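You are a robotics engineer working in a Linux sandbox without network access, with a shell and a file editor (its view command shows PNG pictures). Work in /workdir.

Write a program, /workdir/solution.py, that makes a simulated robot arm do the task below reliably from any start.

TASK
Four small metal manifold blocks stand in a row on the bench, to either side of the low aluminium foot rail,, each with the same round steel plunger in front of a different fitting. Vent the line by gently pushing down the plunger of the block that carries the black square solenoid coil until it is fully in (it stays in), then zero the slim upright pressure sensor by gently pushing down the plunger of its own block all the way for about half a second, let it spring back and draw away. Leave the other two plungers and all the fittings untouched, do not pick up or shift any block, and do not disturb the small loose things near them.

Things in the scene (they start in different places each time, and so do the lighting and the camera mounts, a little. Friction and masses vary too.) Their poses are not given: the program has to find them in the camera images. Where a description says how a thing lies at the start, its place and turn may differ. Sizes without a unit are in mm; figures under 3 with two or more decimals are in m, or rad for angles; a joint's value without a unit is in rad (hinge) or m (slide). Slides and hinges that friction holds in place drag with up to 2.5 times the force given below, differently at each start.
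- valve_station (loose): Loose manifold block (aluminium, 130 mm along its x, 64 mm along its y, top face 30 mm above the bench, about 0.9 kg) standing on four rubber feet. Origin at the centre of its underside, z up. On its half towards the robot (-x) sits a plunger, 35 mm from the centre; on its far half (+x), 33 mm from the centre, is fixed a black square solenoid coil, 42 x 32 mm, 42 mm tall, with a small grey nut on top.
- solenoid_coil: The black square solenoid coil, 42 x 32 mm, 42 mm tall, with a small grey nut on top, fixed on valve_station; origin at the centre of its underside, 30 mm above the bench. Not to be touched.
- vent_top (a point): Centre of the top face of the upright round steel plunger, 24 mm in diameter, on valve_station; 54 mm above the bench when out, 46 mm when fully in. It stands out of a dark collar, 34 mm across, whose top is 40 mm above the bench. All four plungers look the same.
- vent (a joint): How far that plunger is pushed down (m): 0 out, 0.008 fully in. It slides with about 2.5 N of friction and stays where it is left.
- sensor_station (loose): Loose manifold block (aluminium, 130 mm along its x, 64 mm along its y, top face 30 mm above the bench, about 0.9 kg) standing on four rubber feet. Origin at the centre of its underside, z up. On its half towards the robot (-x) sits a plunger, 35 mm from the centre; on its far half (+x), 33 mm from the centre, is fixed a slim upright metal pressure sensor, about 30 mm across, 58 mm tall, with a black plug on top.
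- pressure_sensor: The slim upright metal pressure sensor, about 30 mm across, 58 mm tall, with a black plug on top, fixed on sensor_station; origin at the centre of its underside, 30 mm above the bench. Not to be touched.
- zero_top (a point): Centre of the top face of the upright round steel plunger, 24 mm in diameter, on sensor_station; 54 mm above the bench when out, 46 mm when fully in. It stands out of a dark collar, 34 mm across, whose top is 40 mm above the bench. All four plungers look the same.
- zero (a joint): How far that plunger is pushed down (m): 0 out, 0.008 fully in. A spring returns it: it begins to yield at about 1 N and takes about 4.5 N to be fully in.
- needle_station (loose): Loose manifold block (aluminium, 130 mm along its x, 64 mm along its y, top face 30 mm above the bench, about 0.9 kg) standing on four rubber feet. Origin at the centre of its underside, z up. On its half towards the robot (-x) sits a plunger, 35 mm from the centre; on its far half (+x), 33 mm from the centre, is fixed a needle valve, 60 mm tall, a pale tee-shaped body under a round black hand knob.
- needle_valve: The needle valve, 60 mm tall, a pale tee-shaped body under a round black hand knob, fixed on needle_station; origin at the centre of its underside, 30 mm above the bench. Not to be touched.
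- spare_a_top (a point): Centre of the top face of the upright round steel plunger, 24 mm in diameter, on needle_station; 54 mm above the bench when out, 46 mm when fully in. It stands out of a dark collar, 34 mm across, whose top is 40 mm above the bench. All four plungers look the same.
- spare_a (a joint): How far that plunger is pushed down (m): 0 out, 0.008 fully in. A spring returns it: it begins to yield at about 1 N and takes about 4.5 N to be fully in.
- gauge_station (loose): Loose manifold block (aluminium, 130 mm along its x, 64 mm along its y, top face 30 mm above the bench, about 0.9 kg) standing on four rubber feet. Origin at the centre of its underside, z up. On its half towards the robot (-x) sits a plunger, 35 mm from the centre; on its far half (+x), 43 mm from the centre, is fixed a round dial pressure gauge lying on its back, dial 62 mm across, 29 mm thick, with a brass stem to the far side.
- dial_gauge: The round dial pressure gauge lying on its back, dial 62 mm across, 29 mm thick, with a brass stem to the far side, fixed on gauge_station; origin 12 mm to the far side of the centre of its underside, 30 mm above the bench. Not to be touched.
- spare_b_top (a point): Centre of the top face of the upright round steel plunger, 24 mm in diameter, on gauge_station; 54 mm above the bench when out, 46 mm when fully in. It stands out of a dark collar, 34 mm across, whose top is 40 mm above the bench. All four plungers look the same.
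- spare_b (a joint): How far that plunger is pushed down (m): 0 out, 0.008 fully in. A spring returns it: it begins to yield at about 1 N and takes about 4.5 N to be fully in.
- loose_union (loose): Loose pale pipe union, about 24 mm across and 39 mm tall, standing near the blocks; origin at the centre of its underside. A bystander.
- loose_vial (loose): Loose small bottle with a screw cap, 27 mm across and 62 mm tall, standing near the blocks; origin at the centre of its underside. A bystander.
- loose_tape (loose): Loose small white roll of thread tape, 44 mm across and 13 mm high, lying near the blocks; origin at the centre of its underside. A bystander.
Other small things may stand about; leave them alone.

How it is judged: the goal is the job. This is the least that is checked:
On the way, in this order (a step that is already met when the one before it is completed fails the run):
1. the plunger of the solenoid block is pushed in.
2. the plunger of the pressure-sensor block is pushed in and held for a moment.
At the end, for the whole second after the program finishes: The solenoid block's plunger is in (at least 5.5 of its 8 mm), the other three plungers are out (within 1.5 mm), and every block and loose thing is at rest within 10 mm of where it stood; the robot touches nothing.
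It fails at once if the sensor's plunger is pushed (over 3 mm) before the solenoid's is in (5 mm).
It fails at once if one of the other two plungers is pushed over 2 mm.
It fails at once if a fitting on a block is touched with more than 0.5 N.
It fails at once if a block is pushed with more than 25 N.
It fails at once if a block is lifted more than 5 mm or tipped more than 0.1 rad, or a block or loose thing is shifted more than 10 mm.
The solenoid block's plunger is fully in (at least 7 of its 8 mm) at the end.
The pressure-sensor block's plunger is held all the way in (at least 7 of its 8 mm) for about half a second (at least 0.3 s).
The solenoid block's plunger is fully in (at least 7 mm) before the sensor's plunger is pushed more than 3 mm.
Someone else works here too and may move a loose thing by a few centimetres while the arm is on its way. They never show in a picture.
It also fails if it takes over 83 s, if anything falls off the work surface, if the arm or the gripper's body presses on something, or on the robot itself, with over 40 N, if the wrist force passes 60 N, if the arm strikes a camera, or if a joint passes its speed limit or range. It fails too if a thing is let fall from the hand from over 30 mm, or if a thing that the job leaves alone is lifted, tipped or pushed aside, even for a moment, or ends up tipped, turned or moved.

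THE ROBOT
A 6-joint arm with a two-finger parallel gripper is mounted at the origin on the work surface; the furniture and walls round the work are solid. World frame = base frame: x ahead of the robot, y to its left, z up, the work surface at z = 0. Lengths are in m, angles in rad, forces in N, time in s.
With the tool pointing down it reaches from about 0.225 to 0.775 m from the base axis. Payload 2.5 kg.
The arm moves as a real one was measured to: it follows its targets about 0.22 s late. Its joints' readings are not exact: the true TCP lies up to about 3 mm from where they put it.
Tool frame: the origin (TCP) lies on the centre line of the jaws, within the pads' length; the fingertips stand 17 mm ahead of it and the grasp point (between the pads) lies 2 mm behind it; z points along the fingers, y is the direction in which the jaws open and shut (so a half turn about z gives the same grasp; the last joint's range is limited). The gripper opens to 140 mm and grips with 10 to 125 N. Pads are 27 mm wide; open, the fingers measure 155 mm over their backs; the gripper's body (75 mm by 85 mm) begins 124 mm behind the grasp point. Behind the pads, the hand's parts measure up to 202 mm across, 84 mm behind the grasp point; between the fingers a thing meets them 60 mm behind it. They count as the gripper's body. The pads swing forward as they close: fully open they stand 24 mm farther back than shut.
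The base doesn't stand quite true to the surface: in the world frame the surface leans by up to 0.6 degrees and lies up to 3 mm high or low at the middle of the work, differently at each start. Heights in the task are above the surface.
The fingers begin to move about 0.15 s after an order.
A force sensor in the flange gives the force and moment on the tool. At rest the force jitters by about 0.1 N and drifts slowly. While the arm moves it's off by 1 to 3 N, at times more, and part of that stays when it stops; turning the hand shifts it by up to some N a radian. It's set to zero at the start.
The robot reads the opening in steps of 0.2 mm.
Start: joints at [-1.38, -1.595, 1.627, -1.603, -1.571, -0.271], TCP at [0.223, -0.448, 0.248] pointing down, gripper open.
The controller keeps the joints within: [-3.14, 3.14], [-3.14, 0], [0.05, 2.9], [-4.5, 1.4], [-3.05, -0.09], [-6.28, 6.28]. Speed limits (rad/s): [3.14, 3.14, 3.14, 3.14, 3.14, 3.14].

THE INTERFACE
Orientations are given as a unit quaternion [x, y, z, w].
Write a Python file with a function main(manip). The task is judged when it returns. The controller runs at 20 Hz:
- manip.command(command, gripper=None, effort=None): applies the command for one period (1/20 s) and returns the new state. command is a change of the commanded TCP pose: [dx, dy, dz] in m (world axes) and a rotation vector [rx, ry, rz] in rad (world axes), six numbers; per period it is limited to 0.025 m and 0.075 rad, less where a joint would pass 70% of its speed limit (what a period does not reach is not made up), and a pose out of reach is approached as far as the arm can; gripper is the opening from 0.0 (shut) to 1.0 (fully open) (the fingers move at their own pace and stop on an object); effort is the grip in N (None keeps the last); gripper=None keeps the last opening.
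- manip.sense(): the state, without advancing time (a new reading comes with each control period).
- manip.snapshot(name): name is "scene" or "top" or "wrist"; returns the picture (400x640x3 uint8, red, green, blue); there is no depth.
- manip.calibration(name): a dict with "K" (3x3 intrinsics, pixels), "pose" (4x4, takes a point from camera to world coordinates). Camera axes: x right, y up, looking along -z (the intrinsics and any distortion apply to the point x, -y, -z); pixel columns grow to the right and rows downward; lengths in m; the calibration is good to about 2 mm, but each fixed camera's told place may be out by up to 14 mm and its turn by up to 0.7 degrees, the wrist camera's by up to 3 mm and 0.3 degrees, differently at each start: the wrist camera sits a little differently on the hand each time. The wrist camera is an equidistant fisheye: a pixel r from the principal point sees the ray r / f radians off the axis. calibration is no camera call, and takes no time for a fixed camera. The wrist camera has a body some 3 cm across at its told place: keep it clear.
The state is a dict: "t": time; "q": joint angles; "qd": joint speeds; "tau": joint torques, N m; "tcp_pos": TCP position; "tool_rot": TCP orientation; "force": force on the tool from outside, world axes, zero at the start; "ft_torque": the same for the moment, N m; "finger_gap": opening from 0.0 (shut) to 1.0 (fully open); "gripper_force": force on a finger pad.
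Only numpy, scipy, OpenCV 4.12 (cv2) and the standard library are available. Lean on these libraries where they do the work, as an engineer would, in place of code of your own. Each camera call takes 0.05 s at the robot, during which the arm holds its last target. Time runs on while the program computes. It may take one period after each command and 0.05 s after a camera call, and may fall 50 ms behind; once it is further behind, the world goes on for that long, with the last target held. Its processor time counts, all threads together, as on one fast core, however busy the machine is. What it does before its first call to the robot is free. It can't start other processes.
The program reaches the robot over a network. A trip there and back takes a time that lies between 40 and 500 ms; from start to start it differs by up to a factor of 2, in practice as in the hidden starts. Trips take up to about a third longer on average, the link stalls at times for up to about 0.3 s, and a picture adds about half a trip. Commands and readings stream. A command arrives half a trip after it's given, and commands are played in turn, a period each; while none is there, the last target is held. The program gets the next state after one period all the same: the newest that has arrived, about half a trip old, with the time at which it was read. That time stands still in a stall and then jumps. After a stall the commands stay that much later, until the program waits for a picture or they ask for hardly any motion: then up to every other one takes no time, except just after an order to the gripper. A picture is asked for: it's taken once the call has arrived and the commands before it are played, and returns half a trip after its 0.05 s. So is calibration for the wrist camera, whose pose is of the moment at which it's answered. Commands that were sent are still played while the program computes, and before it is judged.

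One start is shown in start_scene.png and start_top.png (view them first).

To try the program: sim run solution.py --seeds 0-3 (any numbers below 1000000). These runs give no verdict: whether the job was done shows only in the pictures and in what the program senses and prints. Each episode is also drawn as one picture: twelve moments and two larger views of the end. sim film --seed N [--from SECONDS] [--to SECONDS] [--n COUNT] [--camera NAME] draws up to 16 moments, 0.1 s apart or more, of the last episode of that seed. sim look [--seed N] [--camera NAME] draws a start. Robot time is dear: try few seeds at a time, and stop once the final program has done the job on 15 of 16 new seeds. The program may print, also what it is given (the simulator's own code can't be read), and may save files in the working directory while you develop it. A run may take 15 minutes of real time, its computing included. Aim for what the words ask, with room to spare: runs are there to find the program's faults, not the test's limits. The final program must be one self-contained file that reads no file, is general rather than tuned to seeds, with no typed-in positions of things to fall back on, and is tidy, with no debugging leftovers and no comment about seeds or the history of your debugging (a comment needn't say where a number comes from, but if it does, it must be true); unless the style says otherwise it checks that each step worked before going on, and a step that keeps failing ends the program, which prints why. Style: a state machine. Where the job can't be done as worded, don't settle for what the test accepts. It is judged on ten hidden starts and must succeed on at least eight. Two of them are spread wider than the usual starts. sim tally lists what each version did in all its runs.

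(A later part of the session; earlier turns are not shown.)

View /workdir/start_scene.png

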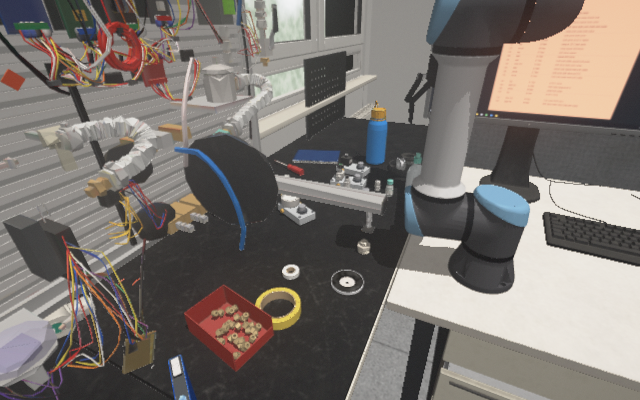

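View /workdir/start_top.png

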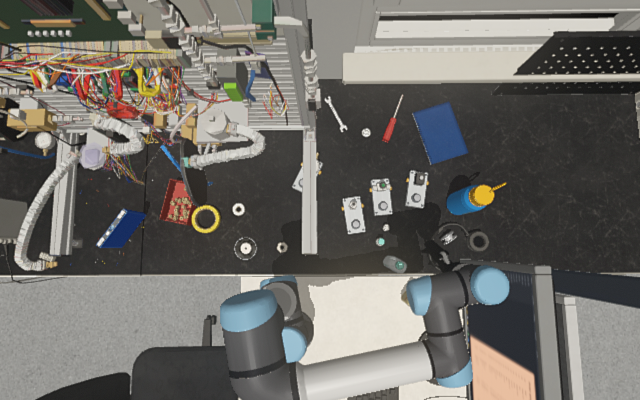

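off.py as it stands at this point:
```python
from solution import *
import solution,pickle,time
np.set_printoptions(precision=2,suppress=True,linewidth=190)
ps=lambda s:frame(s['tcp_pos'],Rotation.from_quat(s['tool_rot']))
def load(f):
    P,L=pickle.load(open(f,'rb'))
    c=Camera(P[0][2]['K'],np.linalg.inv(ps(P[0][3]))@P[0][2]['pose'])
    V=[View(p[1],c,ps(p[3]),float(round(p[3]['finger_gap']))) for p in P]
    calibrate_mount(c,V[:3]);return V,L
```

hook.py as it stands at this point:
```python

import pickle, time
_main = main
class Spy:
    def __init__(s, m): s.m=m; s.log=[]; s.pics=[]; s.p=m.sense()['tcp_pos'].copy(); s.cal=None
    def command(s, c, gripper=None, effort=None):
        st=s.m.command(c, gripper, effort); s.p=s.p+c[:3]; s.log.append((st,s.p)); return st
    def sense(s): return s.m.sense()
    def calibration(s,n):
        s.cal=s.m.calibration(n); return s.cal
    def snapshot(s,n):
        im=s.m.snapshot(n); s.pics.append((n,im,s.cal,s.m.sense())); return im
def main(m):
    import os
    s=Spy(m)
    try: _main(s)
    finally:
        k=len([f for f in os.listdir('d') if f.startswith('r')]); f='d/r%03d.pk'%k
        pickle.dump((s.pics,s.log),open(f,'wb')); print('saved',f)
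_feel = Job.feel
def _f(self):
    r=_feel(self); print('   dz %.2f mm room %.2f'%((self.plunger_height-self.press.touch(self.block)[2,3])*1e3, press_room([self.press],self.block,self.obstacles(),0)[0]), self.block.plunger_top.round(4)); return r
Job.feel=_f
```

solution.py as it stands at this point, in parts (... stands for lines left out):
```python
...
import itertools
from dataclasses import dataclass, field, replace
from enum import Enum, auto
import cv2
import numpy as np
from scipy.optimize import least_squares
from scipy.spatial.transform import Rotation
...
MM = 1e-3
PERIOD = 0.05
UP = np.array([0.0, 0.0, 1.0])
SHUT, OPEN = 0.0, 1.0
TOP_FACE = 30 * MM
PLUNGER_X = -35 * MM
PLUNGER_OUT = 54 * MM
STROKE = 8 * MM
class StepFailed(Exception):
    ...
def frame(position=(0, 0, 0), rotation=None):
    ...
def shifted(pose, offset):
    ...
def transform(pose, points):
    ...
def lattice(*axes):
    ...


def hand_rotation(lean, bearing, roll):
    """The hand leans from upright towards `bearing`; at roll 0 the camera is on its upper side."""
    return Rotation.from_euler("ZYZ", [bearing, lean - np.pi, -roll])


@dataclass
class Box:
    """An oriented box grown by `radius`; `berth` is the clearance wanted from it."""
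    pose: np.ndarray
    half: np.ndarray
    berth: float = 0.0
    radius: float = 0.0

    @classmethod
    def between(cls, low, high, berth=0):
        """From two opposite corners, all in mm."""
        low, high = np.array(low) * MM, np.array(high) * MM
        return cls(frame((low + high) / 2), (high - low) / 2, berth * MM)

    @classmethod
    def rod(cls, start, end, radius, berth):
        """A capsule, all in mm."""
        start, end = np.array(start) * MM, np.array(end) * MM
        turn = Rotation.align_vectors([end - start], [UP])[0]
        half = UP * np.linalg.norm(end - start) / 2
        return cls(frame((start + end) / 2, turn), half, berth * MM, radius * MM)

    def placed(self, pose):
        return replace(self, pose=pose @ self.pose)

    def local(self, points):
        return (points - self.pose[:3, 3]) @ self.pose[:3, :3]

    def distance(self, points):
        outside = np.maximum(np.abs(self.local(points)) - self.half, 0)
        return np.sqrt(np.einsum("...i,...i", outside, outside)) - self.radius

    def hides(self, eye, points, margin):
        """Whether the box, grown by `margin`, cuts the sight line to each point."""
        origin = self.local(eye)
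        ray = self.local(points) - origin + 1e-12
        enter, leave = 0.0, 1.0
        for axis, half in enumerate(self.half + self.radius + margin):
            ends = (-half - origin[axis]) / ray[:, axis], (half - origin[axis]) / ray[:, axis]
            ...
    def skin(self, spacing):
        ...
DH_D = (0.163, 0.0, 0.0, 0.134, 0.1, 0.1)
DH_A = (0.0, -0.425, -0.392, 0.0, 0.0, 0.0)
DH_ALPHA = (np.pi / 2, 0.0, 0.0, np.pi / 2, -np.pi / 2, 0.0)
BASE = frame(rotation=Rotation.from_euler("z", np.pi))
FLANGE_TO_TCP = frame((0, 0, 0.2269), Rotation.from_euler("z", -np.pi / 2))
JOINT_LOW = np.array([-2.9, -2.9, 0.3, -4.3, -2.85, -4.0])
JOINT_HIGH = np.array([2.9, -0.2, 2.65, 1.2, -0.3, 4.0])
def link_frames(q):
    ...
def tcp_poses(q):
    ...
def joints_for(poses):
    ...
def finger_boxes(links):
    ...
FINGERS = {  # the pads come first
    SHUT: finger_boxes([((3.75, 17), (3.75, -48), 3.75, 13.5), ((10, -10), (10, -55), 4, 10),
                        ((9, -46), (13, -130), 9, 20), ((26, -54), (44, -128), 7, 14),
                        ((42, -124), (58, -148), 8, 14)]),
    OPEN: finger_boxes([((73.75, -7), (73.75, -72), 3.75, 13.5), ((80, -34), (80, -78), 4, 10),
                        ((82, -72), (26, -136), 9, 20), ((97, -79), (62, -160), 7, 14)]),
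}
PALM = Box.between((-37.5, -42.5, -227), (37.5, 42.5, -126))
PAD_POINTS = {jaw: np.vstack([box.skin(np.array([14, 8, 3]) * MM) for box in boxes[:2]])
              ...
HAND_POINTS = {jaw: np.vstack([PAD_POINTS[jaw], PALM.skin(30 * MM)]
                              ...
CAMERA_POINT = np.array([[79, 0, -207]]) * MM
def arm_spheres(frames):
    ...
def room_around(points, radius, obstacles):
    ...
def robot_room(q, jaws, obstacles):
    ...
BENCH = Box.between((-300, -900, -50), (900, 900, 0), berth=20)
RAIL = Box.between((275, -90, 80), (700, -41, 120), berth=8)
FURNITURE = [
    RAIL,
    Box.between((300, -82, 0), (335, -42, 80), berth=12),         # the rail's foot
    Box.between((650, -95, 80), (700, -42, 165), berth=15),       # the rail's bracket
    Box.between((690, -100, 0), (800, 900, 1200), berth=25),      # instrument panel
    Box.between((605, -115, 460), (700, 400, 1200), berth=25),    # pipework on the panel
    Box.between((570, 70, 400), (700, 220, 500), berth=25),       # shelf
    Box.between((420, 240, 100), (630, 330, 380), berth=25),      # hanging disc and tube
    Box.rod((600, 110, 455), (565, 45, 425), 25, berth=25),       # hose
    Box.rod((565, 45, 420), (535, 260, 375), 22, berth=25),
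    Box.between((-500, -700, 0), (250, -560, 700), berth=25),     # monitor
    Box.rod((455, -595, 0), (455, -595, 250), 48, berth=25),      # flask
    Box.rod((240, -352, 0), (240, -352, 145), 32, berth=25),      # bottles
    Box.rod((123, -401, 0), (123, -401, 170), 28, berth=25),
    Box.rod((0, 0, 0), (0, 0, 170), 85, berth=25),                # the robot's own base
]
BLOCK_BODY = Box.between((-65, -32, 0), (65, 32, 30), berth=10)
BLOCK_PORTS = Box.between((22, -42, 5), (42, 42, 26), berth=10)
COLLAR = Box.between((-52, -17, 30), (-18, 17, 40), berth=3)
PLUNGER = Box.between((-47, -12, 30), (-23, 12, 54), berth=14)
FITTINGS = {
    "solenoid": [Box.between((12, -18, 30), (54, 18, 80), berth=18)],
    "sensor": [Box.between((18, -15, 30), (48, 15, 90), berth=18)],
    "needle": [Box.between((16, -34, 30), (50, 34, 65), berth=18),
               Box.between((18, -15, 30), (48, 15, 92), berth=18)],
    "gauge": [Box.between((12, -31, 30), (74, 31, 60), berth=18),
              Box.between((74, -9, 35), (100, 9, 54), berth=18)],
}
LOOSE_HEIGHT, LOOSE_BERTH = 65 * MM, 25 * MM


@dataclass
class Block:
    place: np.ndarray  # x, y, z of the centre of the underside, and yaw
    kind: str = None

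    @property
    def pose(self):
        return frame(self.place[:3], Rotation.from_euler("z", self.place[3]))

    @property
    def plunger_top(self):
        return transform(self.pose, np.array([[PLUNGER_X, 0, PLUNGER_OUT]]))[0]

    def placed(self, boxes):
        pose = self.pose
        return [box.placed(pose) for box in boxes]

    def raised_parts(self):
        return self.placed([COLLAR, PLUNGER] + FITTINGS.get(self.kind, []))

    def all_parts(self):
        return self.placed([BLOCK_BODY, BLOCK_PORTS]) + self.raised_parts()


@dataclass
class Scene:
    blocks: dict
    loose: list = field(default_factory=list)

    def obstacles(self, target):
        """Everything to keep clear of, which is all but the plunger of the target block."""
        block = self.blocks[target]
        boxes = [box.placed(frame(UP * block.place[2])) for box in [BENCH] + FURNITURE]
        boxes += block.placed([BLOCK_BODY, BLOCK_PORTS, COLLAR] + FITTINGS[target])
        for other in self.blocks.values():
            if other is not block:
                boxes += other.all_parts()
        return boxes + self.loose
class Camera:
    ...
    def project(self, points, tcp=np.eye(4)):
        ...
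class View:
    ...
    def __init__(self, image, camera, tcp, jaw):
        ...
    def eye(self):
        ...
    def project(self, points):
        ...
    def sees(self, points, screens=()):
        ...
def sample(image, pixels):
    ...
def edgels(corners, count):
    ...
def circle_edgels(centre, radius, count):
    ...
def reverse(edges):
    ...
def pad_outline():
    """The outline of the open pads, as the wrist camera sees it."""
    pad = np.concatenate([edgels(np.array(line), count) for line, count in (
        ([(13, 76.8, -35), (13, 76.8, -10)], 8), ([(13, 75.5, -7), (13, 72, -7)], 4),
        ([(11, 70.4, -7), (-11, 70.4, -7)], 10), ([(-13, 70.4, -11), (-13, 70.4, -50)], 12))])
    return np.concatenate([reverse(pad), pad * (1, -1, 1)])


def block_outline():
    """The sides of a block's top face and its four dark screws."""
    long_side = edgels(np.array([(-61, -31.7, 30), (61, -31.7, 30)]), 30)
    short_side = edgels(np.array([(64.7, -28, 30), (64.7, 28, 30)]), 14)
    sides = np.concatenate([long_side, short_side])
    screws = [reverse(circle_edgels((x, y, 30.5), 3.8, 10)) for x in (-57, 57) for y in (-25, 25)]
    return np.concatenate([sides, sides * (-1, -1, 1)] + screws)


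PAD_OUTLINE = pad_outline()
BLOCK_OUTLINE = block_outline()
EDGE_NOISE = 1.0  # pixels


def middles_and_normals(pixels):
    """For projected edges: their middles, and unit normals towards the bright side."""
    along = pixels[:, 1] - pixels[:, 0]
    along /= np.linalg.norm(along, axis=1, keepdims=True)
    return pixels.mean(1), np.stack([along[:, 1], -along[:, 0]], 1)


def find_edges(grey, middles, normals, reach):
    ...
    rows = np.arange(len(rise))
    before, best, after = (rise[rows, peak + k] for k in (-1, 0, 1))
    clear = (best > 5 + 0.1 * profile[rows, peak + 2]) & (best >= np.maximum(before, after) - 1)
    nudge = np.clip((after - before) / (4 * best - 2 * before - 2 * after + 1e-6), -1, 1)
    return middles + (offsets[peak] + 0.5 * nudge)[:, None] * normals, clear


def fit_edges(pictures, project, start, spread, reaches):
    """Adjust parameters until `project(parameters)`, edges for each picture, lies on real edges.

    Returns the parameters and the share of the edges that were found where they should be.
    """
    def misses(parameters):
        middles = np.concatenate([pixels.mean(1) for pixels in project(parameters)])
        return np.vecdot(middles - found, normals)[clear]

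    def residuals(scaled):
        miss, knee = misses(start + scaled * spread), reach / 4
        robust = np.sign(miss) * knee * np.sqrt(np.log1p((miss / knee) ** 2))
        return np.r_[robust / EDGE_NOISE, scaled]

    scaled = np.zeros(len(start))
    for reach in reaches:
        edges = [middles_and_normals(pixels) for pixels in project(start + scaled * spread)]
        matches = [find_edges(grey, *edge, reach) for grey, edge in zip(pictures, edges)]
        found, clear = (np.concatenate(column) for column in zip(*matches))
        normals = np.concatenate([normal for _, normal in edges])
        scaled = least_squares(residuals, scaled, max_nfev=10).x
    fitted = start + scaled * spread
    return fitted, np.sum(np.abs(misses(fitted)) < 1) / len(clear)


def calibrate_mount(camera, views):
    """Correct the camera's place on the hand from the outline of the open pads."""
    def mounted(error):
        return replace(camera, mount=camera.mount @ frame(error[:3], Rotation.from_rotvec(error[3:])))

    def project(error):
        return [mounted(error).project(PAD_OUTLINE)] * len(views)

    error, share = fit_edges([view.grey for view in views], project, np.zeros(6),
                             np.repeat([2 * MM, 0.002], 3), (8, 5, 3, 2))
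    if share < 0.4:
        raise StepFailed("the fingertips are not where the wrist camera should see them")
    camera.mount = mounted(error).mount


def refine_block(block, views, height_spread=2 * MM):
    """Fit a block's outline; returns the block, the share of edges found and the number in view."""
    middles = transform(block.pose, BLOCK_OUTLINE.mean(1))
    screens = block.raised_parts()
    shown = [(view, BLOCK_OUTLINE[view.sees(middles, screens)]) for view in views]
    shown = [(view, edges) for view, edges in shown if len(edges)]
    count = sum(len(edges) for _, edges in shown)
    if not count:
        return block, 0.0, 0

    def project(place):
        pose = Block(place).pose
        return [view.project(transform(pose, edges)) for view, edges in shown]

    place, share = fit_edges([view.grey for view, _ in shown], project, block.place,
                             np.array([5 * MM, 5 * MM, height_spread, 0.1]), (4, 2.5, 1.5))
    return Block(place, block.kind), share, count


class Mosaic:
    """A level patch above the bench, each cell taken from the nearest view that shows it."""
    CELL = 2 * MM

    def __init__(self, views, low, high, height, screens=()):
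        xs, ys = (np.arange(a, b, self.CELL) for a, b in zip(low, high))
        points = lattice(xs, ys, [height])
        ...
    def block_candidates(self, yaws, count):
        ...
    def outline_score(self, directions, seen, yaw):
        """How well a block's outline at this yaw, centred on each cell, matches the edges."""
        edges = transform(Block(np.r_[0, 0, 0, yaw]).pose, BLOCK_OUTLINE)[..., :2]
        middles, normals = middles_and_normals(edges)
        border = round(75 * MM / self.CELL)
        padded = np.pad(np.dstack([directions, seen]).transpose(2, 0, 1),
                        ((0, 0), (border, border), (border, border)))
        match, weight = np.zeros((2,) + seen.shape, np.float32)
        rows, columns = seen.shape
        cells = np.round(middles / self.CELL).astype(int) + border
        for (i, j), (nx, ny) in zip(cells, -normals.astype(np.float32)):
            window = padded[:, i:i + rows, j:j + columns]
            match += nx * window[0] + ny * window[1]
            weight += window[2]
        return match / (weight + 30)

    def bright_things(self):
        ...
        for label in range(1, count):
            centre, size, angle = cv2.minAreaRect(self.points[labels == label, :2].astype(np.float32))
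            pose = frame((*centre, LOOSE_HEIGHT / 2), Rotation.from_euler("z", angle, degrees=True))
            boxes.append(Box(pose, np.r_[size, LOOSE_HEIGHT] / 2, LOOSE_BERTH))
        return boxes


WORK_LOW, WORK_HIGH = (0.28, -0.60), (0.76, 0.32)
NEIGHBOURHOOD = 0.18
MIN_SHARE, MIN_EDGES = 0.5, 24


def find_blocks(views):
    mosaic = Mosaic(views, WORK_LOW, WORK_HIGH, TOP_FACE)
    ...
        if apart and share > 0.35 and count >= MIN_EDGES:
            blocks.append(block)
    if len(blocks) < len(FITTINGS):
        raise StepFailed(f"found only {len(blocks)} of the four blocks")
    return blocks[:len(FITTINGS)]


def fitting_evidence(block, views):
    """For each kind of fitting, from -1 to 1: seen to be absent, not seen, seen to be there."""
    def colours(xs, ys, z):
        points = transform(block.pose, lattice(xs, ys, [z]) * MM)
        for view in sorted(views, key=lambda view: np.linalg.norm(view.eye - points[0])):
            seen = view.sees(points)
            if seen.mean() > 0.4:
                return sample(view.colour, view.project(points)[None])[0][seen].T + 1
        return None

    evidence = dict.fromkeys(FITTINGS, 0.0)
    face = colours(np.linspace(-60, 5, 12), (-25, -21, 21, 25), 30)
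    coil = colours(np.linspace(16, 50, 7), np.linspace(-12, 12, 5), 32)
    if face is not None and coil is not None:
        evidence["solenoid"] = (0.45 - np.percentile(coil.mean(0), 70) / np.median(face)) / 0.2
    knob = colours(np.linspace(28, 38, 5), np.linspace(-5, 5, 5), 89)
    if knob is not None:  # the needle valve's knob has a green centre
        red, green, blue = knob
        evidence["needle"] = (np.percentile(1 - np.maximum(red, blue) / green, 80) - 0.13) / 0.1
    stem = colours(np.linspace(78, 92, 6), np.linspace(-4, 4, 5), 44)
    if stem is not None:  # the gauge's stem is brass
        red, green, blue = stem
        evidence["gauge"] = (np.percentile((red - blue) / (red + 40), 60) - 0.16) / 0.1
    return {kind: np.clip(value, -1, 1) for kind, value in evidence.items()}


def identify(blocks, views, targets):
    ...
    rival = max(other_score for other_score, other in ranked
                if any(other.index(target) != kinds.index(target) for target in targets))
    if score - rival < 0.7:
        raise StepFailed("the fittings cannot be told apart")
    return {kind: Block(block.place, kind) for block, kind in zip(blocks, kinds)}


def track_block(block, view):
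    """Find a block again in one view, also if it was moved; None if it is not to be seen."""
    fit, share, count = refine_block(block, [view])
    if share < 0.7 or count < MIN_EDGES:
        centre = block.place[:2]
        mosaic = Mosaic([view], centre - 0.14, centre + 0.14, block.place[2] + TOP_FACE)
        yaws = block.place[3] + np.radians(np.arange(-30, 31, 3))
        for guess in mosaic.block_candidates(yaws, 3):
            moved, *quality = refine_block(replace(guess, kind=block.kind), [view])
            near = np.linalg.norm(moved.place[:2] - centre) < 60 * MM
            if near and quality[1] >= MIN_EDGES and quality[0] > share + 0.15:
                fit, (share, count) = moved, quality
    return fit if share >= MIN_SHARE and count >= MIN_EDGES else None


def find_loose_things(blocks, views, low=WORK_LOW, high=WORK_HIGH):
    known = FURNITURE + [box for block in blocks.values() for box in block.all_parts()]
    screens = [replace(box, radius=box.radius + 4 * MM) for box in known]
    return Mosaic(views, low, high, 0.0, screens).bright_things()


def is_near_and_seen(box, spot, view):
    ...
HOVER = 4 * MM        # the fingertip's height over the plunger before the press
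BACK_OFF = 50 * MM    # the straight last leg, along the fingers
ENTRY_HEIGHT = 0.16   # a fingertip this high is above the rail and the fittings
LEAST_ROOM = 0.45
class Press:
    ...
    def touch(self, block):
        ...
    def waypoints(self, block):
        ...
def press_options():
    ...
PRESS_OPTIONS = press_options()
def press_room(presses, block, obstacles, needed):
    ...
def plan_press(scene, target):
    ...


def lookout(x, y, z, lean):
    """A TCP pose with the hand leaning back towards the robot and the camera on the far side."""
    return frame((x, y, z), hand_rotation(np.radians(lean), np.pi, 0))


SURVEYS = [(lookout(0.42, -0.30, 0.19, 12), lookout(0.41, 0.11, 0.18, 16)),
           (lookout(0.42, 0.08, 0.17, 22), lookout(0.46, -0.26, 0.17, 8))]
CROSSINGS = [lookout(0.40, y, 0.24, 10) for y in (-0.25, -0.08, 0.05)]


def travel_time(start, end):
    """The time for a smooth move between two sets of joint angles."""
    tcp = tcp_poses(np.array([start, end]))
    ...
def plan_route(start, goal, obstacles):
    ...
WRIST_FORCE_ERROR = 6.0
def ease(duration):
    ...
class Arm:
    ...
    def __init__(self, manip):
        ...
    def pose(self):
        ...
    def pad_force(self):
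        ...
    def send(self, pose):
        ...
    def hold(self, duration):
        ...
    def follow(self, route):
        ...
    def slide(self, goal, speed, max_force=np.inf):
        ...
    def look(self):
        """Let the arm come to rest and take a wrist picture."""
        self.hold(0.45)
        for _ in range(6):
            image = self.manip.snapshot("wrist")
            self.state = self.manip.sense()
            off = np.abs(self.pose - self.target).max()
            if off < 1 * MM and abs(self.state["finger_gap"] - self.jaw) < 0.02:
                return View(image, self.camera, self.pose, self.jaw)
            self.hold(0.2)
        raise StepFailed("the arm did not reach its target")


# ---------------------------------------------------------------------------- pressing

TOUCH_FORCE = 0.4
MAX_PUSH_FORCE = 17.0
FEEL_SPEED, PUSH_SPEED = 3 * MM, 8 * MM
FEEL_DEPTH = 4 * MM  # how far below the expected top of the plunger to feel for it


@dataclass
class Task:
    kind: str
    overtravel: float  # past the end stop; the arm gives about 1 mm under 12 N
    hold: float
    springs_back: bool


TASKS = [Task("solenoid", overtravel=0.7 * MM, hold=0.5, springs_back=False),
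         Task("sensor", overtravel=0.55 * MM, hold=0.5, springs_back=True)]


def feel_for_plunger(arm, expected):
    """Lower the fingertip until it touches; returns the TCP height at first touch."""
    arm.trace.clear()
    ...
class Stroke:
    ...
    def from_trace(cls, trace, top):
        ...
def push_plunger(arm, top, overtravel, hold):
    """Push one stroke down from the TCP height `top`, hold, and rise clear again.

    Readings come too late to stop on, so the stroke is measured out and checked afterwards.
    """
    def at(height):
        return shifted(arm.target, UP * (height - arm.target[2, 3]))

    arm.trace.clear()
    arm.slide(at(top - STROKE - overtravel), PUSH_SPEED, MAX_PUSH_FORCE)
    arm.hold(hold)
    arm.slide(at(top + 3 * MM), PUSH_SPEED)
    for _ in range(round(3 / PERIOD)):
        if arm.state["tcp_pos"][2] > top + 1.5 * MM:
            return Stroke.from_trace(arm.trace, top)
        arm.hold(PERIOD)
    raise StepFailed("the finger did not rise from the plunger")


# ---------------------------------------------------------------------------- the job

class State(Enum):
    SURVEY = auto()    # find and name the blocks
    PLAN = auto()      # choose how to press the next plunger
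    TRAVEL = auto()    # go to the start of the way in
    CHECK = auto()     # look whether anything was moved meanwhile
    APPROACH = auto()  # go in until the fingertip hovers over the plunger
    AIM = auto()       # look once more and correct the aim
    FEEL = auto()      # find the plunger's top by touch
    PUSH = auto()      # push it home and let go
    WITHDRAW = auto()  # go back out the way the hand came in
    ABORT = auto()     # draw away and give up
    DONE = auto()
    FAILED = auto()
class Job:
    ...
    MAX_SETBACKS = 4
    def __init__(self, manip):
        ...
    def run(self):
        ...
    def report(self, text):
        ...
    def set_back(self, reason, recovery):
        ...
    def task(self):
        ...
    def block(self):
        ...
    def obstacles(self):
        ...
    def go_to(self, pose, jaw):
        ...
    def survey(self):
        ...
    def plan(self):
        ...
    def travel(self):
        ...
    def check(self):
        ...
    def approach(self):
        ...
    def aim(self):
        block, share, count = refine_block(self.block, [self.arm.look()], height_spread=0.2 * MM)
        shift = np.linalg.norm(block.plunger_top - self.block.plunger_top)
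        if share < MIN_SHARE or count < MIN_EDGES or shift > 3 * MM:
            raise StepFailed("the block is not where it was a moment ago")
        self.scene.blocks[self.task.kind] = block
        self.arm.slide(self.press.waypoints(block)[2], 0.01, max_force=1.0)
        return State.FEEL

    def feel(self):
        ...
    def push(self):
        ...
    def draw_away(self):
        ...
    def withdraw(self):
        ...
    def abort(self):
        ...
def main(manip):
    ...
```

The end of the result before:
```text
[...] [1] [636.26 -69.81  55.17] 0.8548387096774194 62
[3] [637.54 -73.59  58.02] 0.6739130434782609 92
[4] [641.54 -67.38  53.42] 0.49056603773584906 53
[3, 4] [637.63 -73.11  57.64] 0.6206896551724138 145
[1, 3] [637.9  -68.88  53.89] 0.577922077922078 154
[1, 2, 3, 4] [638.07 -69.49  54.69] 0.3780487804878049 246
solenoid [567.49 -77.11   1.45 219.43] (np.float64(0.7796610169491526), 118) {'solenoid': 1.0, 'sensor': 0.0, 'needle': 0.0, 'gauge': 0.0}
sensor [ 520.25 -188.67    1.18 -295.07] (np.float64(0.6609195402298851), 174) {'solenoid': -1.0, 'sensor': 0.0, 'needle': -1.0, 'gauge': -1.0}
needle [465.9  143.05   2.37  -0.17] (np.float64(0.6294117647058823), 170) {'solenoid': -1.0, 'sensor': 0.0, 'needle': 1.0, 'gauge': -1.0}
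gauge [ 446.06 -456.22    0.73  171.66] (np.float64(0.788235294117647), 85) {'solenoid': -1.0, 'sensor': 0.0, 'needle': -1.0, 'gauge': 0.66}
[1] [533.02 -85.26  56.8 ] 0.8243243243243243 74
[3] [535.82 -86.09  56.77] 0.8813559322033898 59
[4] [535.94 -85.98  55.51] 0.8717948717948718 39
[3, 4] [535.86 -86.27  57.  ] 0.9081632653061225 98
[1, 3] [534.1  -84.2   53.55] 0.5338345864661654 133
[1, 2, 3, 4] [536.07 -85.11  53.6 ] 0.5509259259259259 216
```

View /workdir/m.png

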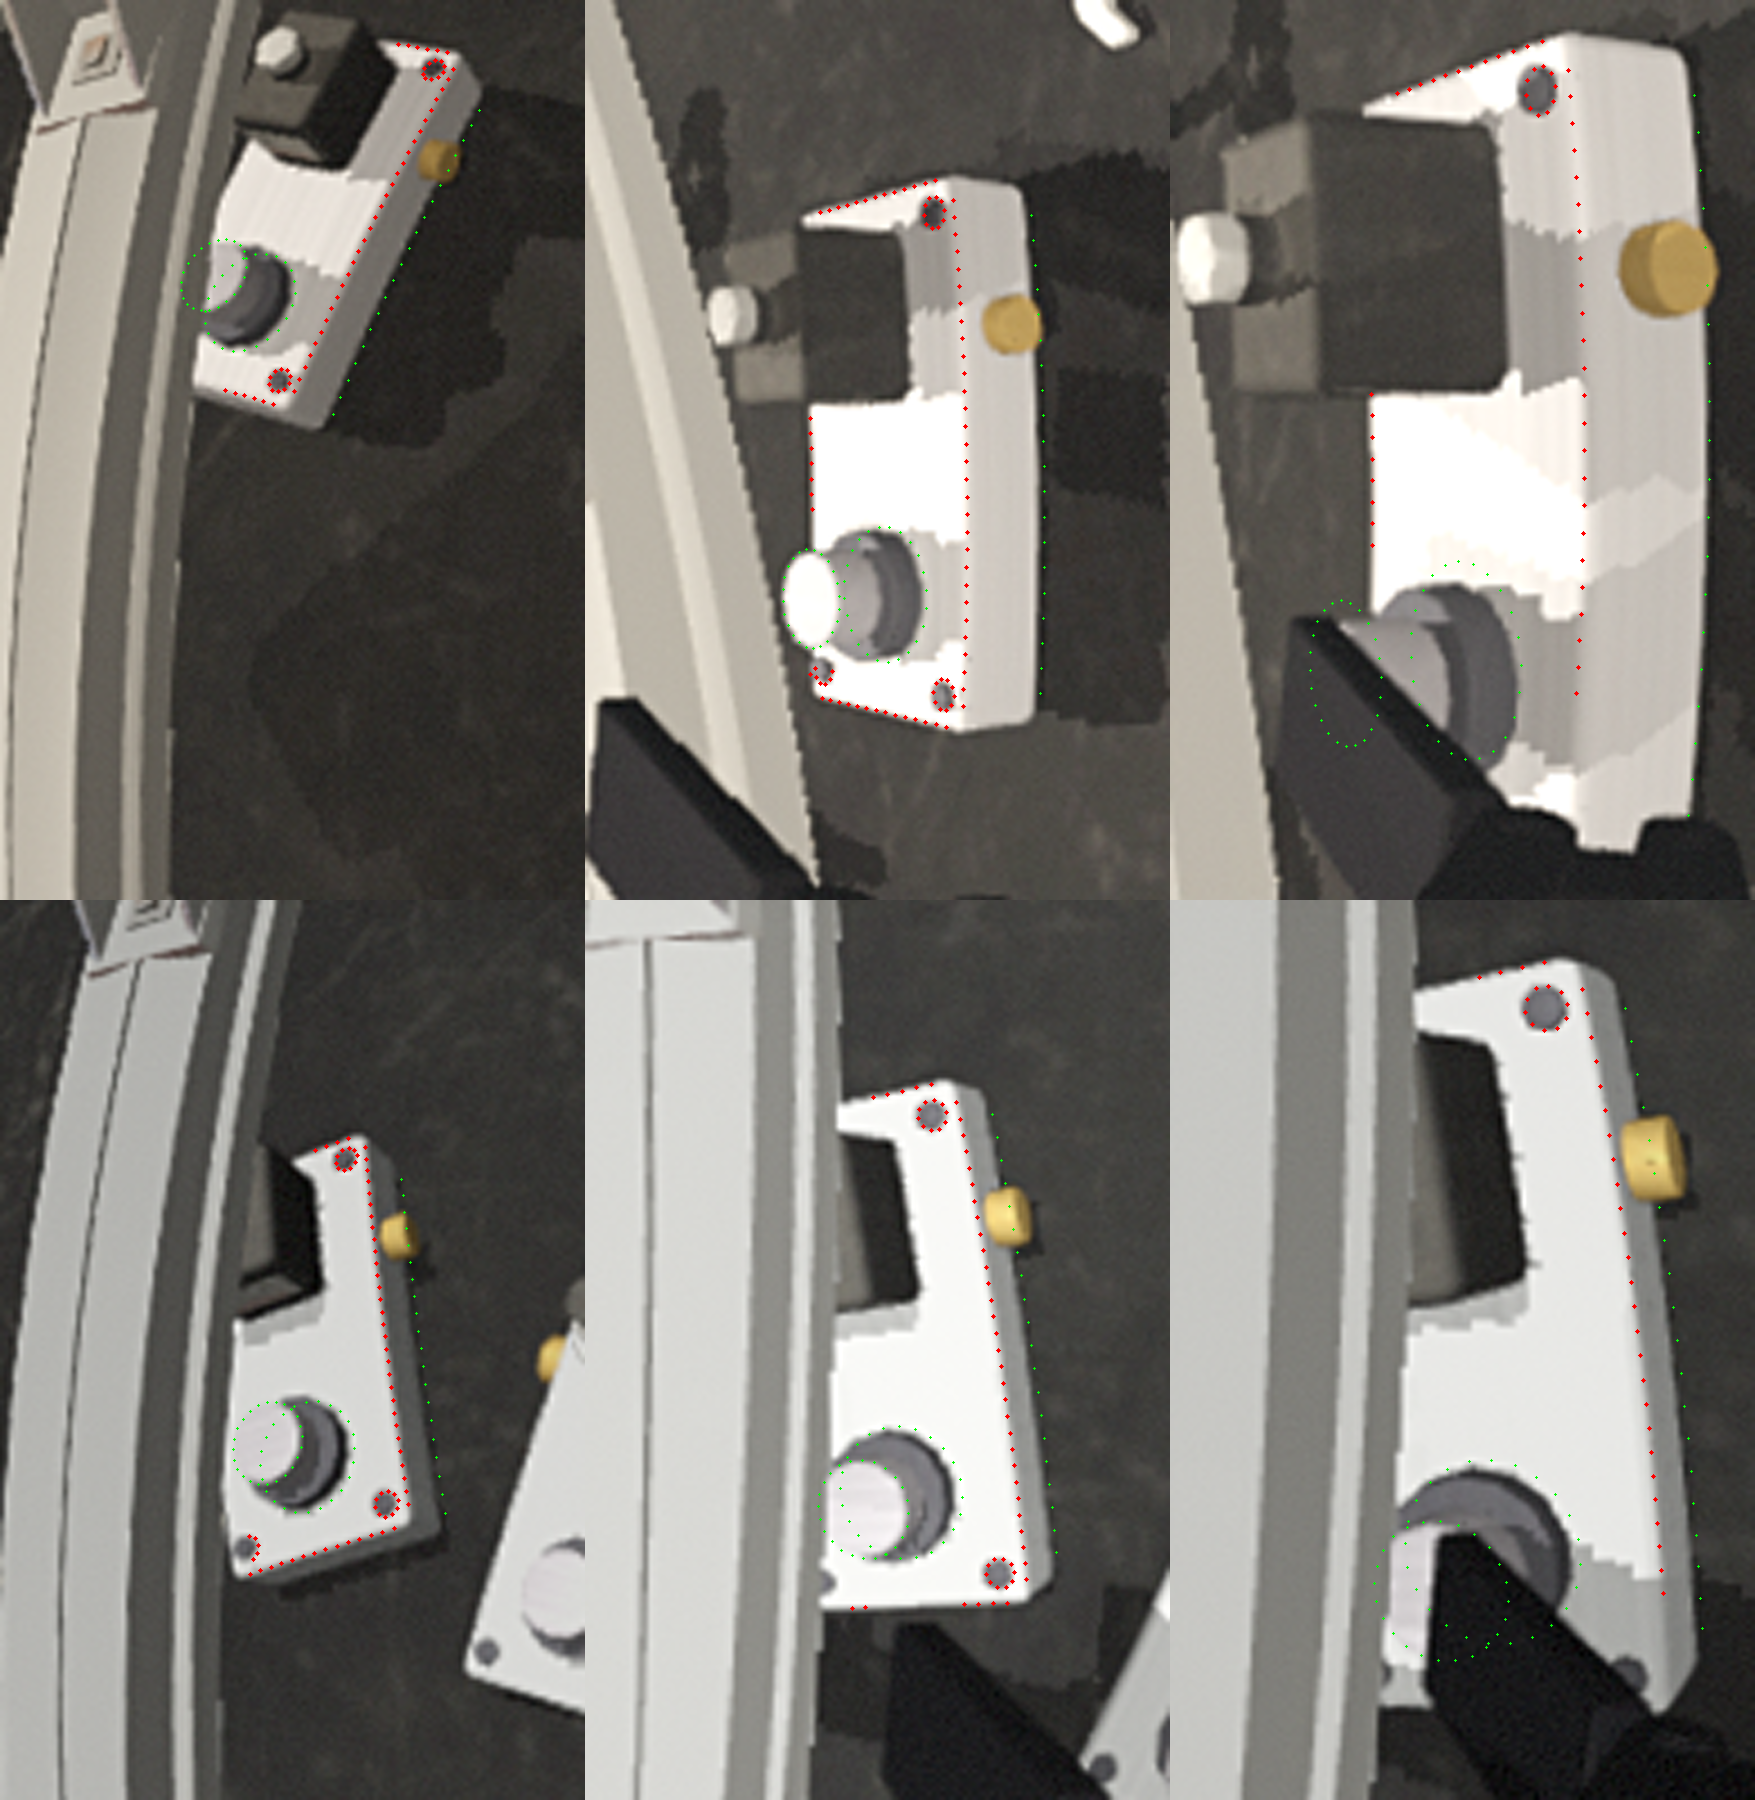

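```bash
cd /workdir; python3 - <<'E'
s=open('solution.py').read()
def rep(a,b):
    global s
    assert s.count(a)==1,a
    s=s.replace(a,b)
a=s.index("def block_outline");b=s.index("def middles_and_normals")
s=s[:a]+'''def block_sides(height, inset):
    """The four sides of a block at one height, without the rounded corners."""
    x, y = 65 - inset, 32 - inset
    sides = np.concatenate([edgels(np.array([(-61, -y, height), (61, -y, height)]), 30),
                            edgels(np.array([(x, -28, height), (x, 28, height)]), 14)])
    return np.concatenate([sides, sides * (-1, -1, 1)])


PAD_OUTLINE = pad_outline()
TOP_RIM, BOTTOM_RIM = block_sides(30, 0.3), block_sides(4.5, 0.3)
SCREWS = [reverse(circle_edgels((x, y, 30.5), 3.8, 10)) for x in (-57, 57) for y in (-25, 25)]
TOP_OUTLINE = np.concatenate([TOP_RIM] + SCREWS)
EDGE_NOISE = 0.7  # pixels


'''+s[b:]
a=s.index("def refine_block");b=s.index("class Mosaic")
s=s[:a]+'''@dataclass
class Fit:
    block: Block
    found: int = 0     # edges that confirm the block
    expected: int = 0  # edges of its top face that are in view

    @property
    def quality(self):
        """The share of the edges that were found, marked down when few are in view."""
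        return min(self.found, self.expected) / (self.expected + 12)


def fit_block(block, view, height_spread=5 * MM):
    """Adjust a block's place until its outline lies on the picture's edges."""
    def pixels(edges, place=block.place):
        return view.project(transform(Block(place).pose, edges))

    def in_view(edges):
        return edges[view.sees(transform(block.pose, edges.mean(1)), block.raised_parts())]

    # Where a side face shows, it may be as bright as the top, so its lower edge is used too.
    middles, inwards = middles_and_normals(pixels(TOP_RIM))
    side_shows = np.vecdot(middles - pixels(BOTTOM_RIM).mean(1), inwards) > 6
    top = in_view(TOP_OUTLINE)
    if len(top) == 0:
        return Fit(block)
    edges = np.concatenate([top, in_view(BOTTOM_RIM[side_shows])])
    place, found = fit_edges([view.grey], lambda place: pixels(edges, place), block.place,
                             np.array([5 * MM, 5 * MM, height_spread, 0.1]), (4, 2.5, 1.5))
    return Fit(Block(place, block.kind), found, len(top))


'''+s[b:]
a=s.index("def fit_edges");b=s.index("def calibrate_mount")
s=s[:a]+'''def fit_edges(pictures, project, start, spread, reaches):
    """Adjust parameters until the edges `project(parameters)` lie on edges in the pictures.

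    Returns the parameters and how many edges were found where they should be.
    """
    def misses(scaled):
        return np.vecdot(project(start + scaled * spread).mean(1) - found, normals)[clear]

    def residuals(scaled):
        miss, knee = misses(scaled), reach / 4
        robust = np.sign(miss) * knee * np.sqrt(np.log1p((miss / knee) ** 2))
        return np.r_[robust / EDGE_NOISE, scaled]

    best = np.zeros(len(start))
    for reach in reaches:
        middles, normals = middles_and_normals(project(start + best * spread))
        matches = [find_edges(grey, middles, normals, reach) for grey in pictures]
        found, clear = (np.array(column) for column in zip(*matches))
        best = least_squares(residuals, best, max_nfev=10).x
    return start + best * spread, np.sum(np.abs(misses(best)) < 1)


'''+s[b:]
rep('''    def project(error):
        return [mounted(error).project(PAD_OUTLINE)] * len(views)

    error, share = fit_edges([view.grey for view in views], project, np.zeros(6),
                             np.repeat([2 * MM, 0.002], 3), (8, 5, 3, 2))
    if share < 0.4:''','''    error, found = fit_edges([view.grey for view in views],
                             lambda error: mounted(error).project(PAD_OUTLINE),
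                             np.zeros(6), np.repeat([2 * MM, 0.002], 3), (8, 5, 3, 2))
    if found < 0.25 * len(PAD_OUTLINE) * len(views):''')
rep(".pose, BLOCK_OUTLINE)[",".pose, TOP_OUTLINE)[")
a=s.index("WORK_LOW, WORK_HIGH =");b=s.index("def fitting_evidence")
s=s[:a]+'''WORK_LOW, WORK_HIGH = (0.28, -0.60), (0.80, 0.34)
NEIGHBOURHOOD = 0.18
LEAST_QUALITY = 0.45


def find_blocks(views):
    mosaic = Mosaic(views, WORK_LOW, WORK_HIGH, TOP_FACE)
    fits = []
    for guess in mosaic.block_candidates(np.radians(np.arange(-66, 67, 3)), 8):
        from_each_view = [fit_block(guess, view) for view in views]
        worth = [fit.quality * fit.expected / np.linalg.norm(view.eye - guess.place[:3]) ** 2
                 for fit, view in zip(from_each_view, views)]
        fits.append(from_each_view[np.argmax(worth)])
    blocks = []
    for fit in sorted(fits, key=lambda fit: -fit.quality):
        gaps = [np.linalg.norm((fit.block.place - other.place)[:2]) for other in blocks]
        if fit.quality > LEAST_QUALITY and min(gaps, default=1) > 55 * MM:
            blocks.append(fit.block)
    if len(blocks) < len(FITTINGS):
        raise StepFailed(f"found only {len(blocks)} of the four blocks")
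    return blocks[:len(FITTINGS)]


'''+s[b:]
a=s.index("def track_block");b=s.index("def find_loose_things")
s=s[:a]+'''def track_block(block, view):
    """Find a block again in one view, also if it was moved; None if it is not to be seen."""
    centre = block.place[:2]
    mosaic = Mosaic([view], centre - 0.14, centre + 0.14, block.place[2] + TOP_FACE)
    guesses = mosaic.block_candidates(block.place[3] + np.radians(np.arange(-24, 25, 3)), 3)
    best = fit_block(block, view)
    for guess in guesses:
        if np.linalg.norm(guess.place[:2] - centre) < 60 * MM:
            fit = fit_block(replace(guess, kind=block.kind), view)
            if fit.found > 1.15 * best.found and fit.quality > LEAST_QUALITY:
                best = fit
    return fit_block(best.block, view).block if best.quality > LEAST_QUALITY else None


'''+s[b:]
rep('''        block, share, count = refine_block(self.block, [self.arm.look()], height_spread=0.2 * MM)
        shift = np.linalg.norm(block.plunger_top - self.block.plunger_top)
        if share < MIN_SHARE or count < MIN_EDGES or shift > 3 * MM:
            raise StepFailed("the block is not where it was a moment ago")
        self.scene.blocks[self.task.kind] = block
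        self.arm.slide(self.press.waypoints(block)[2], 0.01, max_force=1.0)
''','''        fit = fit_block(self.block, self.arm.look(), height_spread=0.1 * MM)
        shift = np.linalg.norm(fit.block.plunger_top - self.block.plunger_top)
        if fit.quality < LEAST_QUALITY or shift > 3 * MM:
            raise StepFailed("the block is not where it was a moment ago")
''')
rep("# look once more and correct the aim","# look once more that the finger is over the plunger")
rep("overtravel=0.7 * MM, hold=0.5","overtravel=1.05 * MM, hold=0.5")
rep("overtravel=0.55 * MM, hold=0.5","overtravel=0.9 * MM, hold=0.3")
rep("""(lookout(0.42, -0.30, 0.19, 12), lookout(0.41, 0.11, 0.18, 16)),
           (lookout(0.42, 0.08, 0.17, 22), lookout(0.46, -0.26, 0.17, 8))]""","""(lookout(0.44, -0.30, 0.19, 15), lookout(0.43, 0.11, 0.18, 20)),
           (lookout(0.48, 0.09, 0.17, 30), lookout(0.52, -0.25, 0.17, 15))]""")
open('solution.py','w').write(s)
E
cat > t12.py <<'E'
from off import *
import sys
truth={0:(54.3,54.2),1:(57.3,57.8),2:(58.5,57.1),3:(57.0,57.7)}
R=[]
for n in range(4):
  V,L=load('d/r%03d.pk'%n);e=(3,6) if n==0 else (3,5)
  t=time.time();B=identify(find_blocks(V[1:3]),V[1:3],['solenoid','sensor']);print(time.time()-t,{k:round(b.place[2]*1e3,1) for k,b in B.items()})
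  mo=Mosaic(V[1:3],WORK_LOW,WORK_HIGH,TOP_FACE);print(np.array([[fit_block(g,v).quality for v in V[1:3]] for g in mo.block_candidates(np.radians(np.arange(-66,67,3)),8)]).T)
  for k,i,z in zip(('solenoid','sensor'),e,truth[n]):
    t=time.time();b=track_block(B[k],V[i]);t=time.time()-t;f=fit_block(b,V[i]);h=fit_block(b,V[i+1],1e-4)
    print(n,k,'dz %.2f'%(z-b.plunger_top[2]*1e3),'survey',(b.plunger_top-B[k].plunger_top)*1e3,f.found,f.expected,'hover',(h.block.plunger_top-b.plunger_top)*1e3,h.found,h.expected,round(t,2))
    r=np.random.default_rng(0);res=[];hq=[]
    for _ in range(12):
        a=r.uniform(0,6.3);d=r.uniform(.012,.045);g=Block(b.place+[d*np.cos(a),d*np.sin(a),0,r.uniform(-.2,.2)],k)
        m=track_block(g,V[i]);res.append(-1 if m is None else np.linalg.norm(m.plunger_top-b.plunger_top)*1e3);hq.append(fit_block(g,V[i+1],1e-4).quality)
    print('   moved',np.array(res),'false hover q',max(hq))
    v=V[i];m,inw=middles_and_normals(v.project(transform(b.pose,TOP_RIM)));mb,nb=middles_and_normals(v.project(transform(b.pose,BOTTOM_RIM)));sp=np.vecdot(m-mb,inw);fd,cl=find_edges(v.grey,mb,nb,2);ok=cl&(sp>6)&v.sees(transform(b.pose,BOTTOM_RIM.mean(1)))
    if ok.any(): print('   bottom res',np.median(np.vecdot(fd-mb,nb)[ok]),np.median(sp[ok]))
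for a in SURVEYS: print(robot_room(joints_for(np.array(a)),(0,1),FURNITURE))
E
python3 t12.py
```

```text
3.2841970920562744 {'needle': np.float64(-2.9), 'solenoid': np.float64(1.9), 'gauge': np.float64(-0.5), 'sensor': np.float64(-0.9)}
[[0.8  0.76 0.78 0.86 0.47 0.46 0.   0.43]
 [0.81 0.55 0.75 0.88 0.38 0.48 0.45 0.48]]
0 solenoid dz 0.41 survey [-0.71 -1.64 -1.96] 80 70 hover [ 1.18 -0.33 -0.01] 55 57 0.27
   moved [0.07 0.15 0.14 0.09 0.07 0.12 0.16 0.11 0.19 0.32 0.24 0.05] false hover q 0.25
   bottom res 0.3595634400844543 8.48742225917533
0 sensor dz -0.29 survey [0.78 0.49 1.4 ] 104 118 hover [ 0.21 -0.42 -0.02] 63 84 0.22
   moved [0.02 0.02 0.08 0.03 0.02 0.03 0.04 0.03 0.06 0.03 0.06 0.08] false hover q 0.26153846153846155
3.460787057876587 {'solenoid': np.float64(2.1), 'needle': np.float64(3.9), 'sensor': np.float64(3.3), 'gauge': np.float64(4.3)}
[[0.86 0.86 0.74 0.63 0.38 0.38 0.   0.  ]
 [0.82 0.79 0.6  0.84 0.41 0.52 0.45 0.38]]
1 solenoid dz 0.20 survey [ 2.69 -1.24  1.  ] 72 59 hover [ 0.07 -0.55 -0.  ] 55 40 0.32
   moved [0.02 0.21 0.07 0.09 0.1  0.05 0.12 0.05 0.16 0.14 0.1  0.12] false hover q 0.2857142857142857
   bottom res 0.32526634633538926 6.804885756102992
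1 sensor dz -0.42 survey [ 1.42 -0.29  0.94] 100 114 hover [ 0.3   0.13 -0.02] 72 87 0.28
   moved [0.03 0.   0.04 0.12 0.1  0.07 0.01 0.04 0.06 0.07 0.06 0.09] false hover q 0.08620689655172414
3.338383197784424 {'solenoid': np.float64(3.0), 'sensor': np.float64(3.5), 'gauge': np.float64(10.9), 'needle': np.float64(6.8)}
[[0.56 0.91 0.57 0.83 0.34 0.26 0.53 0.52]
 [0.84 0.68 0.77 0.59 0.36 0.35 0.42 0.  ]]
2 solenoid dz 0.01 survey [ 2.29 -3.25  1.44] 85 91 hover [-0.18  0.71 -0.  ] 44 53 0.21
   moved [0.06 0.05 0.06 0.02 0.11 0.09 0.04 0.03 0.01 0.01 0.03 0.05] false hover q 0.36923076923076925
   bottom res 0.13336102664472702 16.168112180397728
2 sensor dz -0.08 survey [ 1.06 -0.67 -0.36] 77 96 hover [ 0.34 -0.43 -0.01] 71 68 0.33
   moved [0.09 0.13 0.1  0.26 0.02 0.23 0.14 0.02 0.02 0.07 0.03 0.12] false hover q 0.13559322033898305
3.3715271949768066 {'sensor': np.float64(4.2), 'solenoid': np.float64(2.9), 'needle': np.float64(2.5), 'gauge': np.float64(3.9)}
[[0.74 0.73 0.76 0.58 0.45 0.   0.48 0.36]
 [0.85 0.72 0.84 0.79 0.   0.22 0.   0.3 ]]
3 solenoid dz -0.23 survey [-3.05 -1.61  0.32] 74 101 hover [-0.23  1.19  0.  ] 46 74 0.34
   moved [0.25 0.2  0.18 0.12 0.24 0.05 0.32 0.19 0.51 0.2  0.34 0.35] false hover q 0.15384615384615385
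3 sensor dz 0.31 survey [-0.21 -1.4  -0.78] 83 92 hover [ 0.43 -0.52  0.  ] 81 64 0.31
   moved [0.05 0.12 0.02 0.04 0.1  0.03 0.03 0.12 0.07 0.09 0.09 0.07] false hover q 0.1780821917808219
   bottom res 0.14893817901611892 9.801339153590765
[2.   1.08]
[1.86 2.  ]
```

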